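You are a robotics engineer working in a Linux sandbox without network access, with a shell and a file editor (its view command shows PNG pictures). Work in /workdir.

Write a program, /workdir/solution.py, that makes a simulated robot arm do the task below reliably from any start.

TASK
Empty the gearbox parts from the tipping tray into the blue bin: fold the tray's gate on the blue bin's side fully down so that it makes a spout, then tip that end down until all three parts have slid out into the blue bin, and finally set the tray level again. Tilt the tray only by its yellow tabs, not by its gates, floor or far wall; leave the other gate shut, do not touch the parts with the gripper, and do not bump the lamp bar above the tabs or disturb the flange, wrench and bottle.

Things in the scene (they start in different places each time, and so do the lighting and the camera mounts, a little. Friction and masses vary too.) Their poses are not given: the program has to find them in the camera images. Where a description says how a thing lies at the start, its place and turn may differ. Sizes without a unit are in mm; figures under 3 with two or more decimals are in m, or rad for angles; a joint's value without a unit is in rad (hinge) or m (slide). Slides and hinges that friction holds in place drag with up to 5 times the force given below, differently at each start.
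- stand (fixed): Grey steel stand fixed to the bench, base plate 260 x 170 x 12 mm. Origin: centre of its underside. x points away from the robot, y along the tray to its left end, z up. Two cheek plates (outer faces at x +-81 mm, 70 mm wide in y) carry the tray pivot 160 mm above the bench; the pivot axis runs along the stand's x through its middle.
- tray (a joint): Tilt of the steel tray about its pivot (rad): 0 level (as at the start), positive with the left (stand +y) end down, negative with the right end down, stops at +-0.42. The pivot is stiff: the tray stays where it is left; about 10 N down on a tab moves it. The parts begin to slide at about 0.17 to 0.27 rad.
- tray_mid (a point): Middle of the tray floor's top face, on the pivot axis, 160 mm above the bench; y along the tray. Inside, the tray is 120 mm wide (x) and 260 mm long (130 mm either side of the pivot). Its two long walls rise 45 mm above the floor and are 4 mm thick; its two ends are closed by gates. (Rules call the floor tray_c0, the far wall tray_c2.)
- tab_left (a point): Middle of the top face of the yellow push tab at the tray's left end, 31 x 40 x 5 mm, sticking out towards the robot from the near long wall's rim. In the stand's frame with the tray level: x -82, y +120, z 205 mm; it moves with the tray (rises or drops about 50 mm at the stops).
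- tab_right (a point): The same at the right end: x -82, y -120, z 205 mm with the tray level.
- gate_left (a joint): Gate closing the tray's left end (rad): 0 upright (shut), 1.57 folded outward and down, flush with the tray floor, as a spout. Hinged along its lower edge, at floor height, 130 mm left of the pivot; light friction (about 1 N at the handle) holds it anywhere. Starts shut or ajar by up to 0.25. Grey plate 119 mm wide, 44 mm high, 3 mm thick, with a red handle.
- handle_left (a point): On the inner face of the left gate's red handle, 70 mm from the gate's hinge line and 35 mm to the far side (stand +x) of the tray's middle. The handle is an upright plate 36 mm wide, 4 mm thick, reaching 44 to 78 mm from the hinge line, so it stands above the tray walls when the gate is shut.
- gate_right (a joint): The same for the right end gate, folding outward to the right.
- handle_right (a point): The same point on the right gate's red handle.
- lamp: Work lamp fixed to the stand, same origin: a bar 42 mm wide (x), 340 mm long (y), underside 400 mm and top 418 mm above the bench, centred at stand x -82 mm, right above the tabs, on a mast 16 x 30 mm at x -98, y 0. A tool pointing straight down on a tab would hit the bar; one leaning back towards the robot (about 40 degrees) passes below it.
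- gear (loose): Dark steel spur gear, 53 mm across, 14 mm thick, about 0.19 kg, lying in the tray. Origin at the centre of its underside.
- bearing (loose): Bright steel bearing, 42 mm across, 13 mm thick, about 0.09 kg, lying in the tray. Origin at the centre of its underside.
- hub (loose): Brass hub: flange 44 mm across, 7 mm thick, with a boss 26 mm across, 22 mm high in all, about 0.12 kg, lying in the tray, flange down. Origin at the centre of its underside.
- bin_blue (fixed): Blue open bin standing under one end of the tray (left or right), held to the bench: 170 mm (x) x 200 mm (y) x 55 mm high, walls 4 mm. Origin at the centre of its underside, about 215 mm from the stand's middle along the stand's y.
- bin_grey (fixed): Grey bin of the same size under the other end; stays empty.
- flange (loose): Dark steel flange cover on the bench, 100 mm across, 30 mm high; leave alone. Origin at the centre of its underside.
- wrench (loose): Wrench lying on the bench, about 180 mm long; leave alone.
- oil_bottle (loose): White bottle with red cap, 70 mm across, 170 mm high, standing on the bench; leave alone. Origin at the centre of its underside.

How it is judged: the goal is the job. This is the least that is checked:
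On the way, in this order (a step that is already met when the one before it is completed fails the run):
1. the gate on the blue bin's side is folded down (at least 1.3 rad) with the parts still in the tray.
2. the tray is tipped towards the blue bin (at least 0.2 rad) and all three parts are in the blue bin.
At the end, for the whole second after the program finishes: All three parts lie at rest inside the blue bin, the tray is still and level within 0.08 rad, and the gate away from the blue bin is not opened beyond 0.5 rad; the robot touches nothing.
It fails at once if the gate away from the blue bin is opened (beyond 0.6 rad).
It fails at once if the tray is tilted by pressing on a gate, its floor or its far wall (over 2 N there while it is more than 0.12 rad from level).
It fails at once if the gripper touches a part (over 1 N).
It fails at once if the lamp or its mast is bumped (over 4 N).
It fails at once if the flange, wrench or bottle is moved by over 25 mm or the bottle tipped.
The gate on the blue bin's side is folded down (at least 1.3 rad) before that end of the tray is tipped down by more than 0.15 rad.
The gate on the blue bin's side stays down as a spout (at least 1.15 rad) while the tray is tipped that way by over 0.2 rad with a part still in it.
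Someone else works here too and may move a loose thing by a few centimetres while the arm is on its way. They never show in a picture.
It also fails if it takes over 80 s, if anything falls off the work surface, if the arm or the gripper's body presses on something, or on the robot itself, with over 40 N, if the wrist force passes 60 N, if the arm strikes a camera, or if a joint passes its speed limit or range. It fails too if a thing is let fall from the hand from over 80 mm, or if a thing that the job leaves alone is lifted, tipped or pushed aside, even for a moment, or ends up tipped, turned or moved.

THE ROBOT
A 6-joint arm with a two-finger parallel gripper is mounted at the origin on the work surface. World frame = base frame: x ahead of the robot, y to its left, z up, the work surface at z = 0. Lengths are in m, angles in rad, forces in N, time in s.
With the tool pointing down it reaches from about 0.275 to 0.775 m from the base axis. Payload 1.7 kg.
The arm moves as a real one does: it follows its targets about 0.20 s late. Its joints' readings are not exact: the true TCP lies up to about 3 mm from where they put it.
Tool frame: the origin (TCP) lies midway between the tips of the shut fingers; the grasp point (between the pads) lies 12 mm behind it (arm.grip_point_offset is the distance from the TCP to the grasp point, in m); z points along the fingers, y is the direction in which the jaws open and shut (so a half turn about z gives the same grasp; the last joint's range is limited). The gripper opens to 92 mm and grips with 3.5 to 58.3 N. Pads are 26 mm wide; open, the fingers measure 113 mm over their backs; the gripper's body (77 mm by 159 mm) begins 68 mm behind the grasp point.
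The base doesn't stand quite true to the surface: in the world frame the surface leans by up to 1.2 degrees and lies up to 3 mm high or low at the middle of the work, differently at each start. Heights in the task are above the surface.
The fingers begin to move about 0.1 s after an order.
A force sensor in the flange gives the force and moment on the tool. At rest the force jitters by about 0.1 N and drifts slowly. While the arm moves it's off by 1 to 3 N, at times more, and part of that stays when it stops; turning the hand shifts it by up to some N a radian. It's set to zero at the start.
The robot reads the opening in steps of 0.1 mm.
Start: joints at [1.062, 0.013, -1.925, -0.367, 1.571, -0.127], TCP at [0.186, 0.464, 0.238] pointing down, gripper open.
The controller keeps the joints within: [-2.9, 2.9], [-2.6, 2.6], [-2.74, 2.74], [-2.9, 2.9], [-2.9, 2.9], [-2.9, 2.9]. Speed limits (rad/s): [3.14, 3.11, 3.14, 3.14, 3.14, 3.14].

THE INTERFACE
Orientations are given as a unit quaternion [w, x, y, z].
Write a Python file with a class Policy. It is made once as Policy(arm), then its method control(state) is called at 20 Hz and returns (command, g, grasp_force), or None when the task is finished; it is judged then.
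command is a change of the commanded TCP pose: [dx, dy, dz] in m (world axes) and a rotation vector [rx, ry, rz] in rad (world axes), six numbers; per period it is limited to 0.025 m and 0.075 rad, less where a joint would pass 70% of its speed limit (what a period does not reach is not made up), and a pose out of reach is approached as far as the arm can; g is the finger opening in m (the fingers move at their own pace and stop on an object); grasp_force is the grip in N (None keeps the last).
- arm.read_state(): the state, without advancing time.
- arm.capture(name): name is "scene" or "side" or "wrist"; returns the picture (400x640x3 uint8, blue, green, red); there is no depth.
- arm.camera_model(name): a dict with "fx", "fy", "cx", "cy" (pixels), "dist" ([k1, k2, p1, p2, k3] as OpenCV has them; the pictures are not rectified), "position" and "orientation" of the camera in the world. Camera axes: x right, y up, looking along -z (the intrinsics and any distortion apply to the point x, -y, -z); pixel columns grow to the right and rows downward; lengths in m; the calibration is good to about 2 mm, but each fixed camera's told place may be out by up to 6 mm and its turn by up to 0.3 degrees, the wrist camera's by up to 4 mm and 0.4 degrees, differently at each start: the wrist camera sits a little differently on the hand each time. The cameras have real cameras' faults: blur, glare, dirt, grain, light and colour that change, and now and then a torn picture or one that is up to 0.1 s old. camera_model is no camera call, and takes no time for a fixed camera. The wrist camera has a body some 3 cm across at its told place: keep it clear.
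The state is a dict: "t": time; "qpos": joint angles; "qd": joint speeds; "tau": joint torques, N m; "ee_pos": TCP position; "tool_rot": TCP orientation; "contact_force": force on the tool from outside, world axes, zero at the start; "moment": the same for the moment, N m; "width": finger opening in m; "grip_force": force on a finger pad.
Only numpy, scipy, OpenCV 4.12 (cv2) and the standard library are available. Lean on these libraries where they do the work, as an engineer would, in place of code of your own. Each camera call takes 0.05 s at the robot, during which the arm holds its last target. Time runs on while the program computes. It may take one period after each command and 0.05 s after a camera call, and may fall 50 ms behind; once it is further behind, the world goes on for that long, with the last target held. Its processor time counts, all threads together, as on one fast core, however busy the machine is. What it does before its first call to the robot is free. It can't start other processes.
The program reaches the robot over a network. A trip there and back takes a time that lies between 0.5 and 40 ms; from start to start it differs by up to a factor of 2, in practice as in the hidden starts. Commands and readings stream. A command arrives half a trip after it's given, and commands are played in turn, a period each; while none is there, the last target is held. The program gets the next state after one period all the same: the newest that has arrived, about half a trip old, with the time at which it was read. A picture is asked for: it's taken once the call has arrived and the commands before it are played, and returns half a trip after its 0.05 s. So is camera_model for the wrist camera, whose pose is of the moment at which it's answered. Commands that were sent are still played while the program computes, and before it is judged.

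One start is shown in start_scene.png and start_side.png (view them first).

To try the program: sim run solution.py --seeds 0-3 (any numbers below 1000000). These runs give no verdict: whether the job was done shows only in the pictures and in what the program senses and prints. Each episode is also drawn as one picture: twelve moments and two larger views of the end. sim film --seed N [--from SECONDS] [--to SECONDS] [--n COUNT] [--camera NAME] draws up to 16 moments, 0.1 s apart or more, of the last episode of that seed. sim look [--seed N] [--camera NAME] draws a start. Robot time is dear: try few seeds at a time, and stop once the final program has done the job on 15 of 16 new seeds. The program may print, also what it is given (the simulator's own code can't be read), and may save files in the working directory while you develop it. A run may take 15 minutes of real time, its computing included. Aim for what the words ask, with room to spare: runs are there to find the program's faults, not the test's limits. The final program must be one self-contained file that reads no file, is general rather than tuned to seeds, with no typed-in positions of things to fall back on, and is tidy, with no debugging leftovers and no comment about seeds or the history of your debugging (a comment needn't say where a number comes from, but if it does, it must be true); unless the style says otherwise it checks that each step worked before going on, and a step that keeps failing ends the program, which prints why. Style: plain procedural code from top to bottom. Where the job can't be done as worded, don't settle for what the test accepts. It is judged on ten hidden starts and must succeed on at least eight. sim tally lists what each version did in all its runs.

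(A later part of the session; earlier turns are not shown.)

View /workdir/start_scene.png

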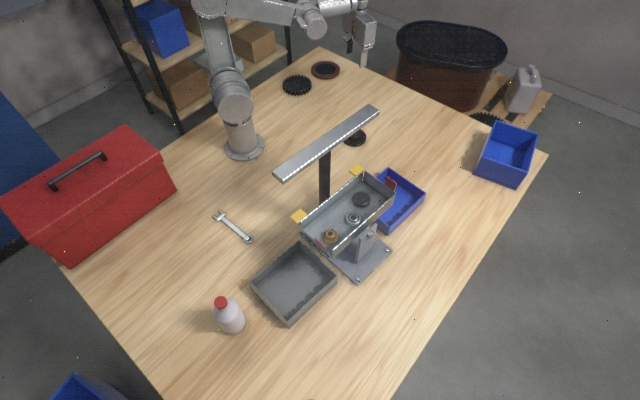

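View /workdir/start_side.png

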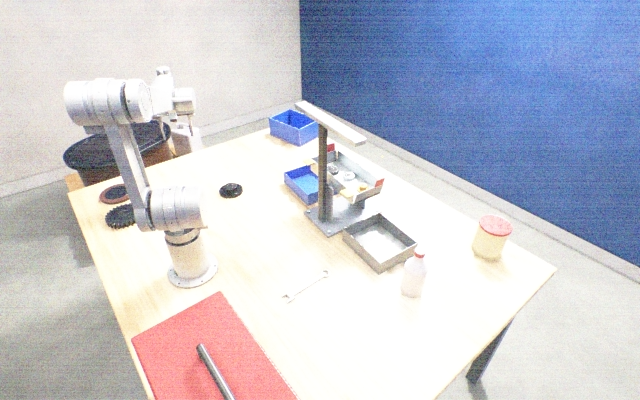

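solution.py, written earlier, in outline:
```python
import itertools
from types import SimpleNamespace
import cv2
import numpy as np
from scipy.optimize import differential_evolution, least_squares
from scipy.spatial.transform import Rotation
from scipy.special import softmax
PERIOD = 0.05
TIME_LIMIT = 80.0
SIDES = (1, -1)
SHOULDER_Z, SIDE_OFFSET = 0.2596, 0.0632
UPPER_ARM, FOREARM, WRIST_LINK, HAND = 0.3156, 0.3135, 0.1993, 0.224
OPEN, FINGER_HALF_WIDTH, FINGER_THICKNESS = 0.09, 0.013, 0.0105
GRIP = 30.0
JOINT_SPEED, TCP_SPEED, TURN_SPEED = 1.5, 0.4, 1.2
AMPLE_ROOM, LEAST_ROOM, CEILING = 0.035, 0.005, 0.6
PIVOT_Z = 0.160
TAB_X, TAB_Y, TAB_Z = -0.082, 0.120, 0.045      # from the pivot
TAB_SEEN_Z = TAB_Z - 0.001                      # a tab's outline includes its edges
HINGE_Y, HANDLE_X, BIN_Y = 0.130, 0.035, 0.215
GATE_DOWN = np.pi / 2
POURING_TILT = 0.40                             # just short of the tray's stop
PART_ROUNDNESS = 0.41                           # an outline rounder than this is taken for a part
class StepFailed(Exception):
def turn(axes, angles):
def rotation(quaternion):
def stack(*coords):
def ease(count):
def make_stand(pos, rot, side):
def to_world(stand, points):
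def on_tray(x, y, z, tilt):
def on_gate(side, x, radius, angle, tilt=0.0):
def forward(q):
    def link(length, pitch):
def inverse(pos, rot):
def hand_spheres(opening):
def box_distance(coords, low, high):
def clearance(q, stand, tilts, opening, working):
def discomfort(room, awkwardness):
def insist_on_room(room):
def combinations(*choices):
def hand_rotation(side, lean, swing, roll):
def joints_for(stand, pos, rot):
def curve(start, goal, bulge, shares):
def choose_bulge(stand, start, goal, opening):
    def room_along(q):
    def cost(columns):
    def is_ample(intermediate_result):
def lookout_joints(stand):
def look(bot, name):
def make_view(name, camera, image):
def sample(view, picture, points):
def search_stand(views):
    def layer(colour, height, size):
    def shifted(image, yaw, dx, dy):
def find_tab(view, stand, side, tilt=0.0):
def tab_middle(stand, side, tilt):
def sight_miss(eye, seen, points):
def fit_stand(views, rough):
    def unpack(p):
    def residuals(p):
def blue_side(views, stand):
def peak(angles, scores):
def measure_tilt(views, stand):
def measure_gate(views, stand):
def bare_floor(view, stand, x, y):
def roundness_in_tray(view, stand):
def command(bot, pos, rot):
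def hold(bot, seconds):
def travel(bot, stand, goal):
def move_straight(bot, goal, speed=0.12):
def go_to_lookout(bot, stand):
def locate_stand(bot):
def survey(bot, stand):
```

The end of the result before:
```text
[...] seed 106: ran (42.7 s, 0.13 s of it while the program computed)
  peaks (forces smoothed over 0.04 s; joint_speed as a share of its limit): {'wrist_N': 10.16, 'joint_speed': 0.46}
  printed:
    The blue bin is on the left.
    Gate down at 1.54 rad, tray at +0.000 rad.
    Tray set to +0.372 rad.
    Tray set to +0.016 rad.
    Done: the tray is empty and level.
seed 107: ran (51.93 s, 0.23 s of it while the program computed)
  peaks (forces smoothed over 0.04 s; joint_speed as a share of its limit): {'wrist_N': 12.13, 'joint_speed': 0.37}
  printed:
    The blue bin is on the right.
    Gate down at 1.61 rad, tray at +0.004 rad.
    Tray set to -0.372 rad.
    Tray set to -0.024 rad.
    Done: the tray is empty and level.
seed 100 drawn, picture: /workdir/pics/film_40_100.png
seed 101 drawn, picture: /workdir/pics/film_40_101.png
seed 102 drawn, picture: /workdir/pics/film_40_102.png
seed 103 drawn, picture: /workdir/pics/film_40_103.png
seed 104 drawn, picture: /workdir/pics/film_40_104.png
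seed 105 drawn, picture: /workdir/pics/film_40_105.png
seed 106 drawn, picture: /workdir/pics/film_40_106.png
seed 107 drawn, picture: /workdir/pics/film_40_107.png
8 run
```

```bash
cd /workdir; cat > sheet.py <<'E'
import cv2,sys,glob,numpy as np
rows=[]
for s in sys.argv[2:]:
    im=cv2.imread(sorted(glob.glob(f'pics/film_*_{s}.png'))[-1])
    end=im[675:];sc=cv2.resize(im[450+60:450+190,900+90:900+240],None,fx=450/130,fy=450/130,interpolation=cv2.INTER_CUBIC)
    r=np.hstack([end[:450,:600],cv2.resize(end[100:350,830:1080],(450,450),interpolation=cv2.INTER_CUBIC),sc[:450]]);cv2.putText(r,s,(5,50),0,1,(0,255,0),2);rows.append(r)
cv2.imwrite(sys.argv[1],np.vstack(rows))
E
python3 sheet.py v0.png 100 101 102 103; python3 sheet.py v1.png 104 105 106 107
```

View /workdir/v0.png

View /workdir/v1.png

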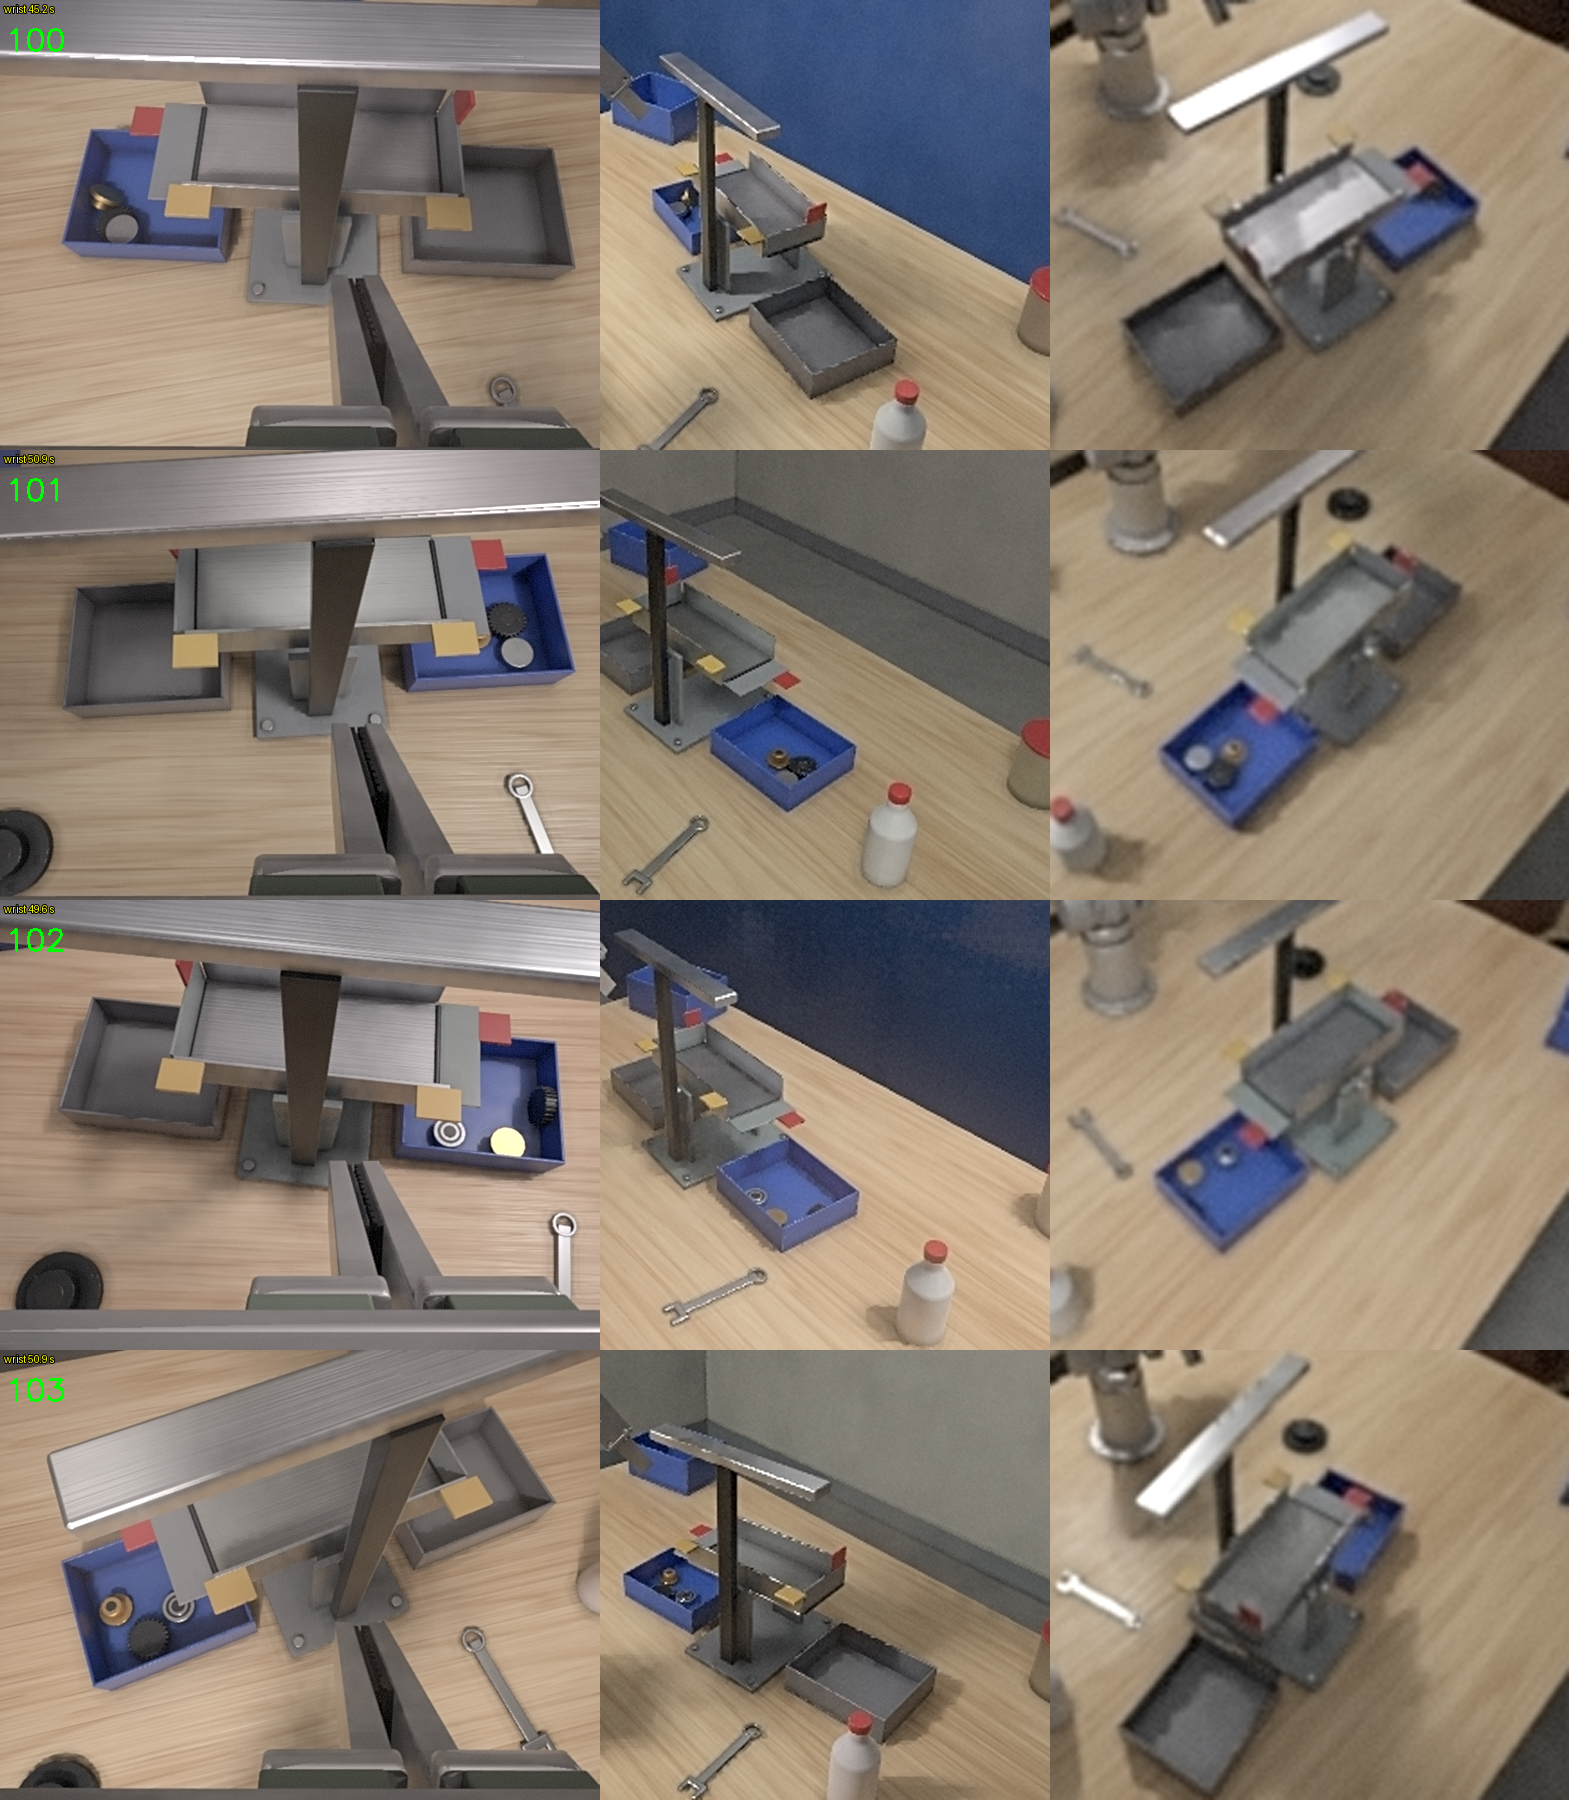

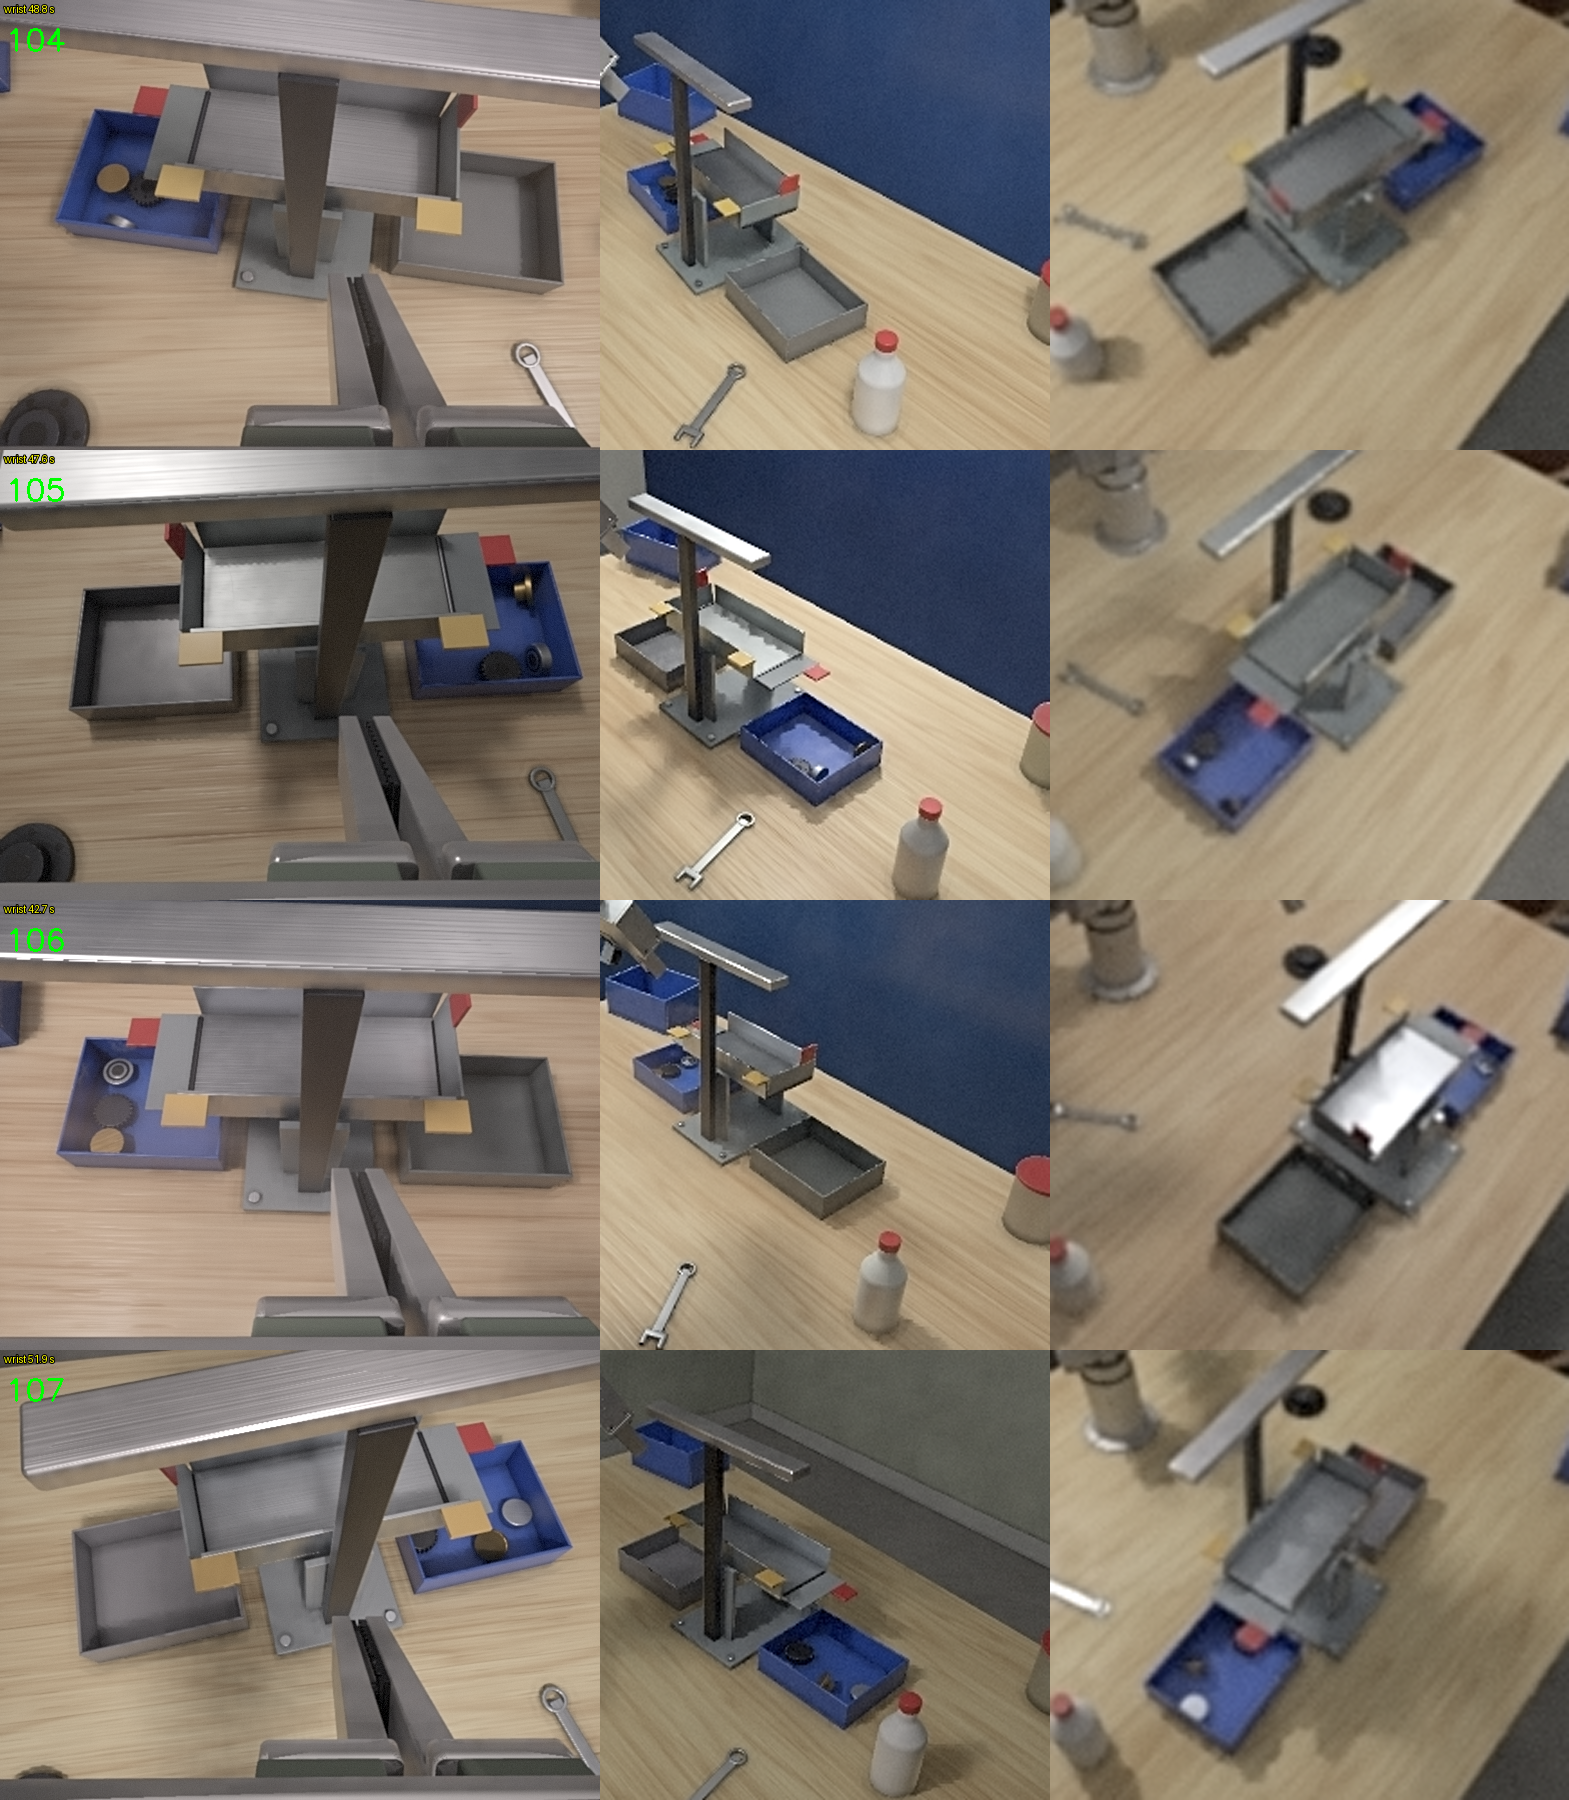

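```bash
cd /workdir; sim run solution.py --seeds 108-115 | grep -v -e drawn -e printed; python3 sheet.py v0.png 108 109 110 111; python3 sheet.py v1.png 112 113 114 115; sim tally | tail -8
python3 - <<'E'
import pickle,numpy as np
for s in range(5,13):
    L=pickle.load(open(f'data/run{s}.pkl','rb'))['log'];F=np.array([l[0]['contact_force'] for l in L]);c=np.convolve([l[2] is not None for l in L],np.ones(21),'same')>0
    j=np.linalg.norm(F[2:]-F[:-2],axis=1)*~c[1:-1];print(s,'largest 0.1 s force change in transit',j.max().round(1),'at',round(L[j.argmax()][0]['t'],1))
E
```

View /workdir/v0.png

View /workdir/v1.png

```text
seed 108: ran (43.93 s, 0.21 s of it while the program computed)
  peaks (forces smoothed over 0.04 s; joint_speed as a share of its limit): {'wrist_N': 11.71, 'joint_speed': 0.46}
    The blue bin is on the right.
    Gate down at 1.56 rad, tray at +0.000 rad.
    Tray set to -0.392 rad.
    Tray set to +0.008 rad.
    Done: the tray is empty and level.
seed 109: ran (43.31 s, 0.19 s of it while the program computed)
  peaks (forces smoothed over 0.04 s; joint_speed as a share of its limit): {'wrist_N': 9.85, 'joint_speed': 0.45}
    The blue bin is on the left.
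    Gate down at 1.63 rad, tray at +0.008 rad.
    Tray set to +0.396 rad.
    Tray set to -0.004 rad.
    Done: the tray is empty and level.
seed 110: ran (43.44 s, 0.22 s of it while the program computed)
  peaks (forces smoothed over 0.04 s; joint_speed as a share of its limit): {'wrist_N': 9.98, 'joint_speed': 0.45}
    The blue bin is on the left.
    Gate down at 1.56 rad, tray at +0.004 rad.
    Tray set to +0.380 rad.
    Tray set to +0.012 rad.
    Done: the tray is empty and level.
seed 111: ran (52.74 s, 0.23 s of it while the program computed)
  peaks (forces smoothed over 0.04 s; joint_speed as a share of its limit): {'wrist_N': 11.39, 'joint_speed': 0.37}
    The blue bin is on the left.
    Gate down at 1.60 rad, tray at +0.012 rad.
    Tray set to +0.400 rad.
    Tray set to +0.004 rad.
    Done: the tray is empty and level.
seed 112: ran (47.94 s, 0.19 s of it while the program computed)
  peaks (forces smoothed over 0.04 s; joint_speed as a share of its limit): {'wrist_N': 12.04, 'joint_speed': 0.36}
    The blue bin is on the left.
    Gate down at 1.55 rad, tray at +0.004 rad.
    Tray set to +0.388 rad.
    Tray set to +0.012 rad.
    Done: the tray is empty and level.
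seed 113: ran (47.44 s, 0.15 s of it while the program computed)
  peaks (forces smoothed over 0.04 s; joint_speed as a share of its limit): {'wrist_N': 10.4, 'joint_speed': 0.46}
    The blue bin is on the right.
    Gate down at 1.59 rad, tray at +0.000 rad.
    Tray set to -0.376 rad.
    Tray set to +0.004 rad.
    Done: the tray is empty and level.
seed 114: ran (48.58 s, 0.2 s of it while the program computed)
  peaks (forces smoothed over 0.04 s; joint_speed as a share of its limit): {'wrist_N': 10.92, 'joint_speed': 0.46}
    The blue bin is on the left.
    Gate down at 1.60 rad, tray at +0.004 rad.
    Tray set to +0.384 rad.
    Tray set to -0.004 rad.
    Done: the tray is empty and level.
seed 115: ran (50.97 s, 0.26 s of it while the program computed)
  peaks (forces smoothed over 0.04 s; joint_speed as a share of its limit): {'wrist_N': 11.21, 'joint_speed': 0.42}
    The blue bin is on the right.
    Gate down at 1.61 rad, tray at +0.004 rad.
    Tray set to -0.376 rad.
    Tray set to -0.012 rad.
    Done: the tray is empty and level.
8 run
version 2, probe.py: 1 runs, on seeds 1; peak wrist force 1 N, highest fall 0 mm, largest shift of a thing to be left alone 0 mm
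version 3, probe.py: 12 runs, on seeds 2-13; peak wrist force 0 N, highest fall 0 mm, largest shift of a thing to be left alone 0 mm
version 4, dev.py: 1 runs, on seeds 0; peak wrist force 17 N, highest fall 62 mm, largest shift of a thing to be left alone 0 mm
version 5, dev.py: 6 runs, on seeds 1-6; peak wrist force 11 N, highest fall 66 mm, largest shift of a thing to be left alone 0 mm
version 6, dev.py: 8 runs, on seeds 5-12; peak wrist force 12 N, highest fall 59 mm, largest shift of a thing to be left alone 0 mm
version 7, dev.py: 1 runs, on seeds 7; peak wrist force 11 N, highest fall 53 mm, largest shift of a thing to be left alone 0 mm
version 8, dev.py: 1 runs, on seeds 8; peak wrist force 11 N, highest fall 52 mm, largest shift of a thing to be left alone 0 mm
version 9, solution.py as it stands: 16 runs, on seeds 100-115; peak wrist force 12 N, highest fall 67 mm, largest shift of a thing to be left alone 0 mm
5 largest 0.1 s force change in transit 5.0 at 29.2
6 largest 0.1 s force change in transit 4.2 at 16.5
7 largest 0.1 s force change in transit 5.9 at 1.8
8 largest 0.1 s force change in transit 5.7 at 15.7
9 largest 0.1 s force change in transit 4.2 at 15.5
10 largest 0.1 s force change in transit 4.0 at 4.9
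11 largest 0.1 s force change in transit 4.5 at 15.7
12 largest 0.1 s force change in transit 5.0 at 42.1
```

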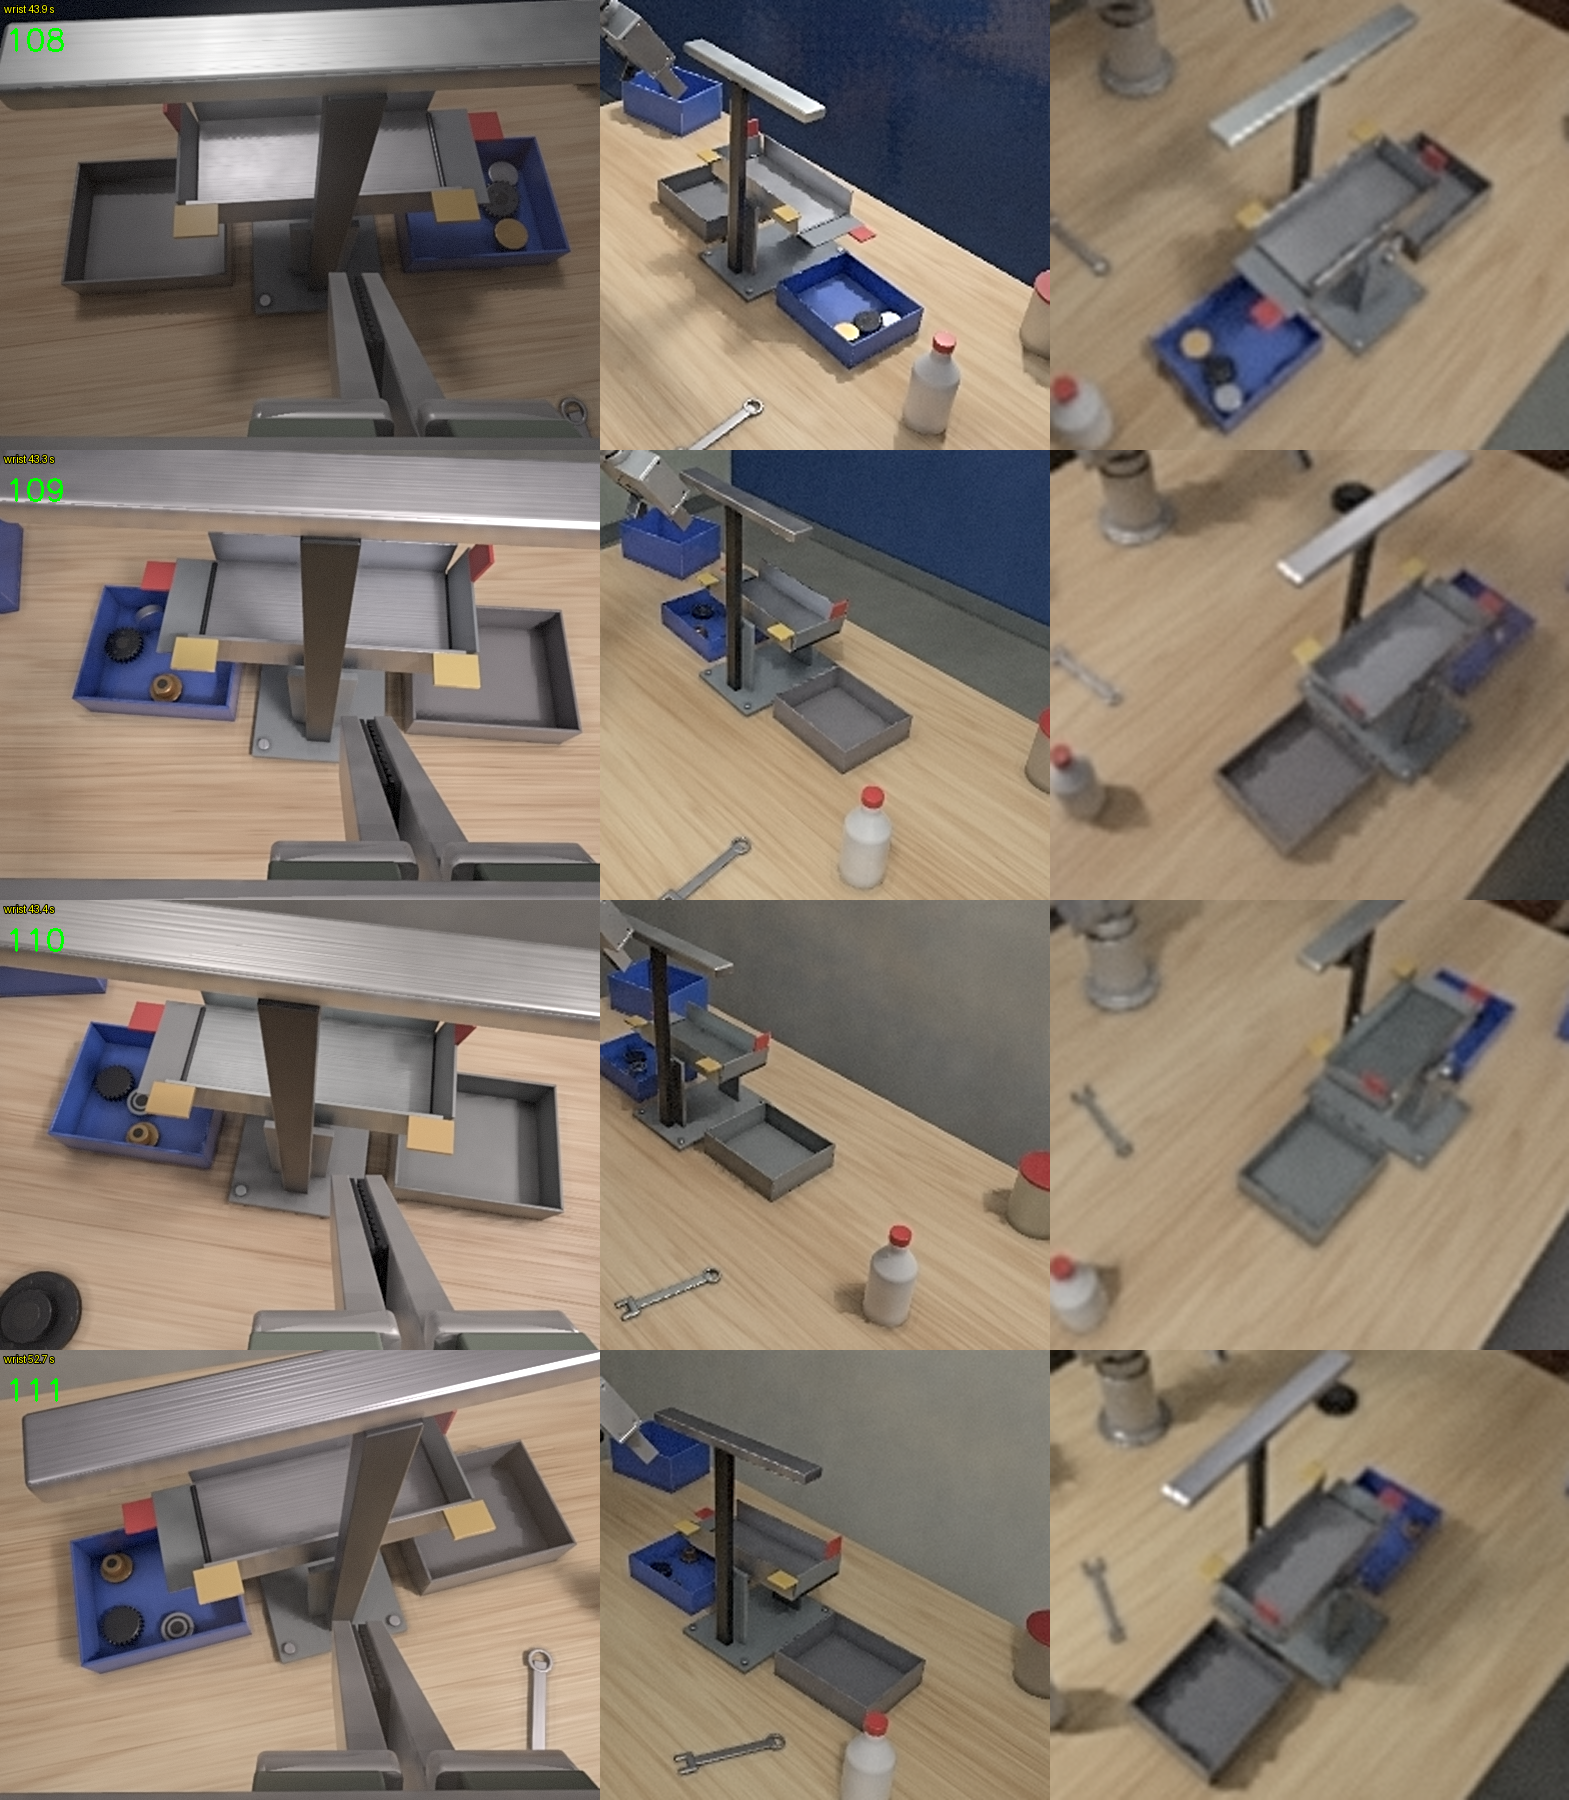

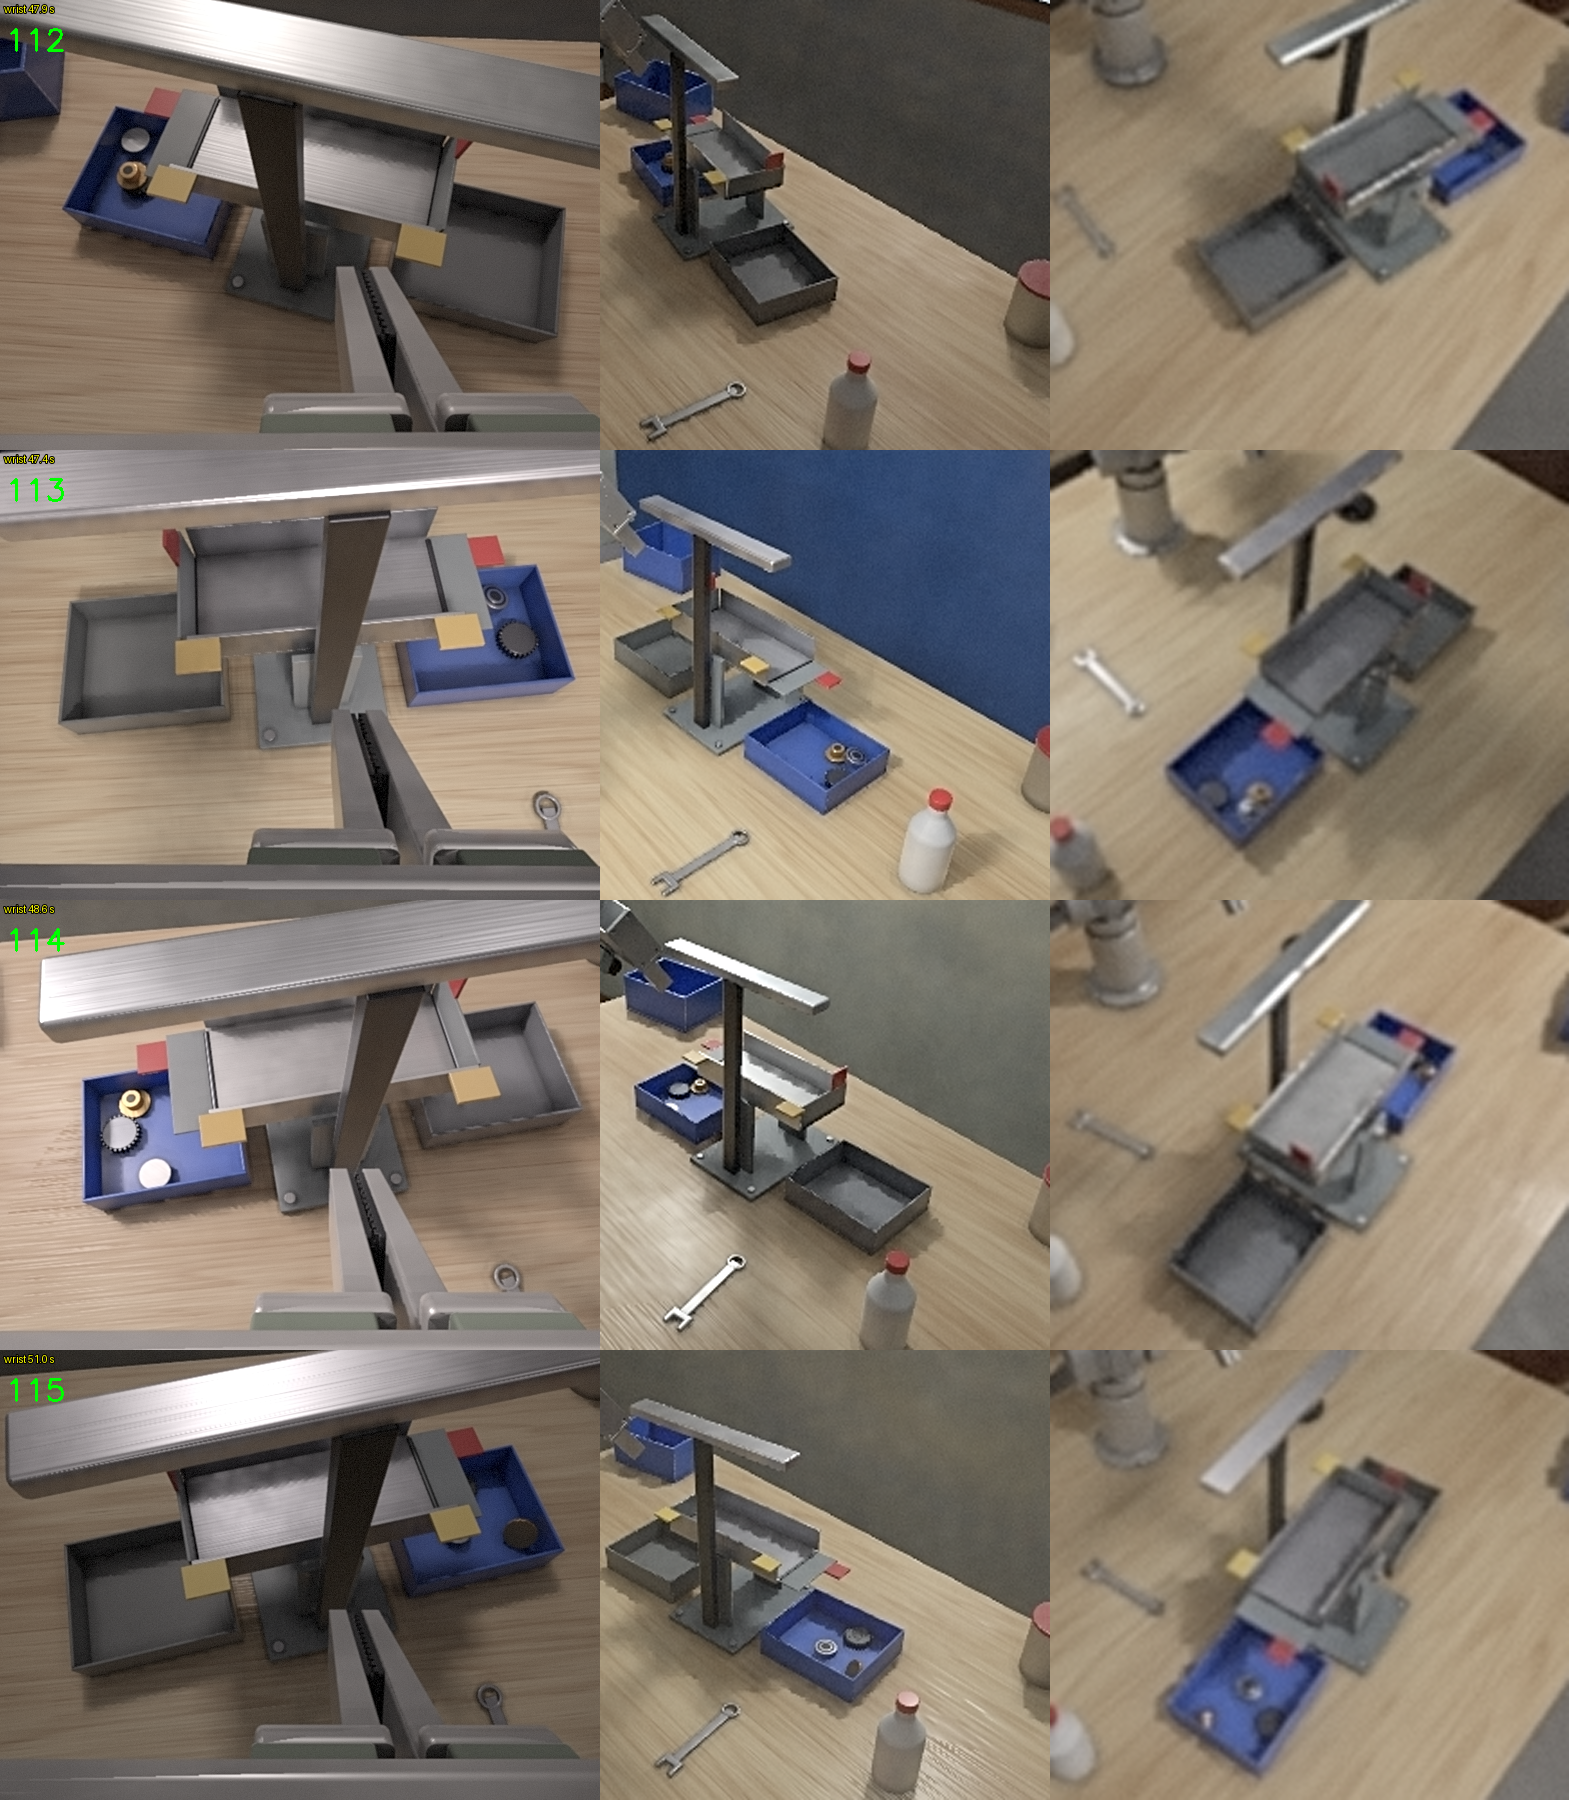

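```bash
cd /workdir; python3 - <<'E'
import pickle,glob
from solution import *
im=cv2.imread(glob.glob('pics/film_*_112.png')[0])[675+90:675+270,50:250];cv2.imwrite('v.png',cv2.resize(np.uint8(255*(im/255)**.6),None,fx=4,fy=4,interpolation=cv2.INTER_CUBIC))
for s in range(5,13):
    r=pickle.load(open(f'data/run{s}.pkl','rb'));L=r['log'];st=r['stand'];F=np.array([l[0]['contact_force'] for l in L]);c=np.convolve([l[2] is not None for l in L],np.ones(21),'same')>0
    j=np.linalg.norm(F[2:]-F[:-2],axis=1)*~c[1:-1];k=j.argmax()+1
    A=forward(np.array([l[0]['qpos'] for l in L]));d=[]
    for i,l in enumerate(L):
        ce,ra,_=hand_spheres(l[0]['width']);P=((A.pos[i]+ce@A.rot[i].T-st.pos)@st.rot).T
        d.append((np.minimum(box_distance(P,(-.103,-.17,.4),(-.061,.17,.418)),box_distance(P,(-.106,-.015,0),(-.09,.015,.4)))-ra).min())
    print(s,'jump %.1f N: joint speed %.2f, hand-lamp gap then %d mm; least gap in run %d mm'%(j.max(),np.abs(L[k][0]['qd']).max(),d[k]*1e3,min(d)*1e3))
E
grep -n -i -e seed -e debug -e open\( solution.py
```

View /workdir/v.png

```text
5 jump 5.0 N: joint speed 1.01, hand-lamp gap then 59 mm; least gap in run 30 mm
6 jump 4.2 N: joint speed 0.70, hand-lamp gap then 68 mm; least gap in run 29 mm
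7 jump 5.9 N: joint speed 0.83, hand-lamp gap then 86 mm; least gap in run 17 mm
8 jump 5.7 N: joint speed 0.77, hand-lamp gap then 88 mm; least gap in run 31 mm
9 jump 4.2 N: joint speed 0.41, hand-lamp gap then 42 mm; least gap in run 30 mm
10 jump 4.0 N: joint speed 0.85, hand-lamp gap then 97 mm; least gap in run 17 mm
11 jump 4.5 N: joint speed 0.90, hand-lamp gap then 63 mm; least gap in run 22 mm
12 jump 5.0 N: joint speed 1.01, hand-lamp gap then 89 mm; least gap in run 17 mm
```

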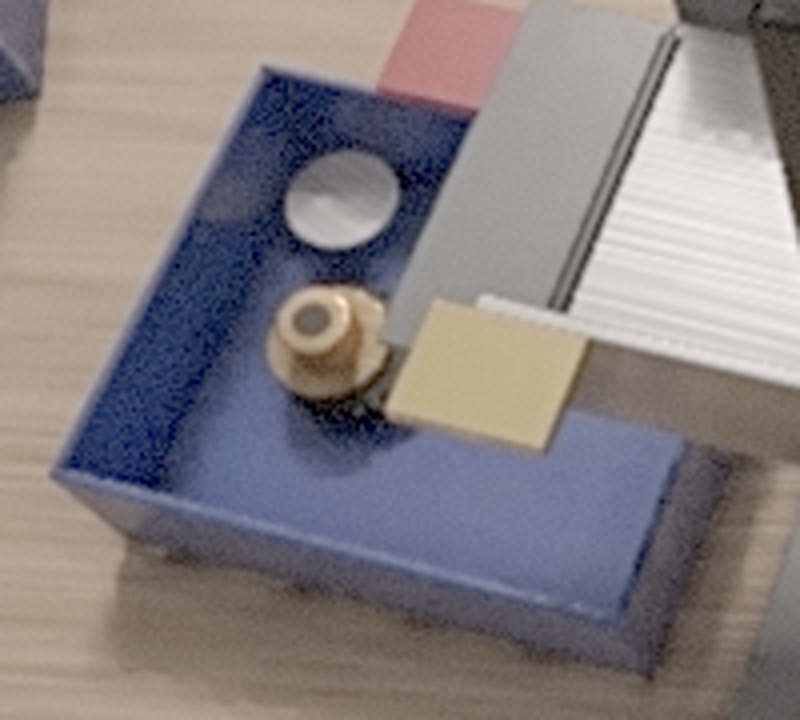

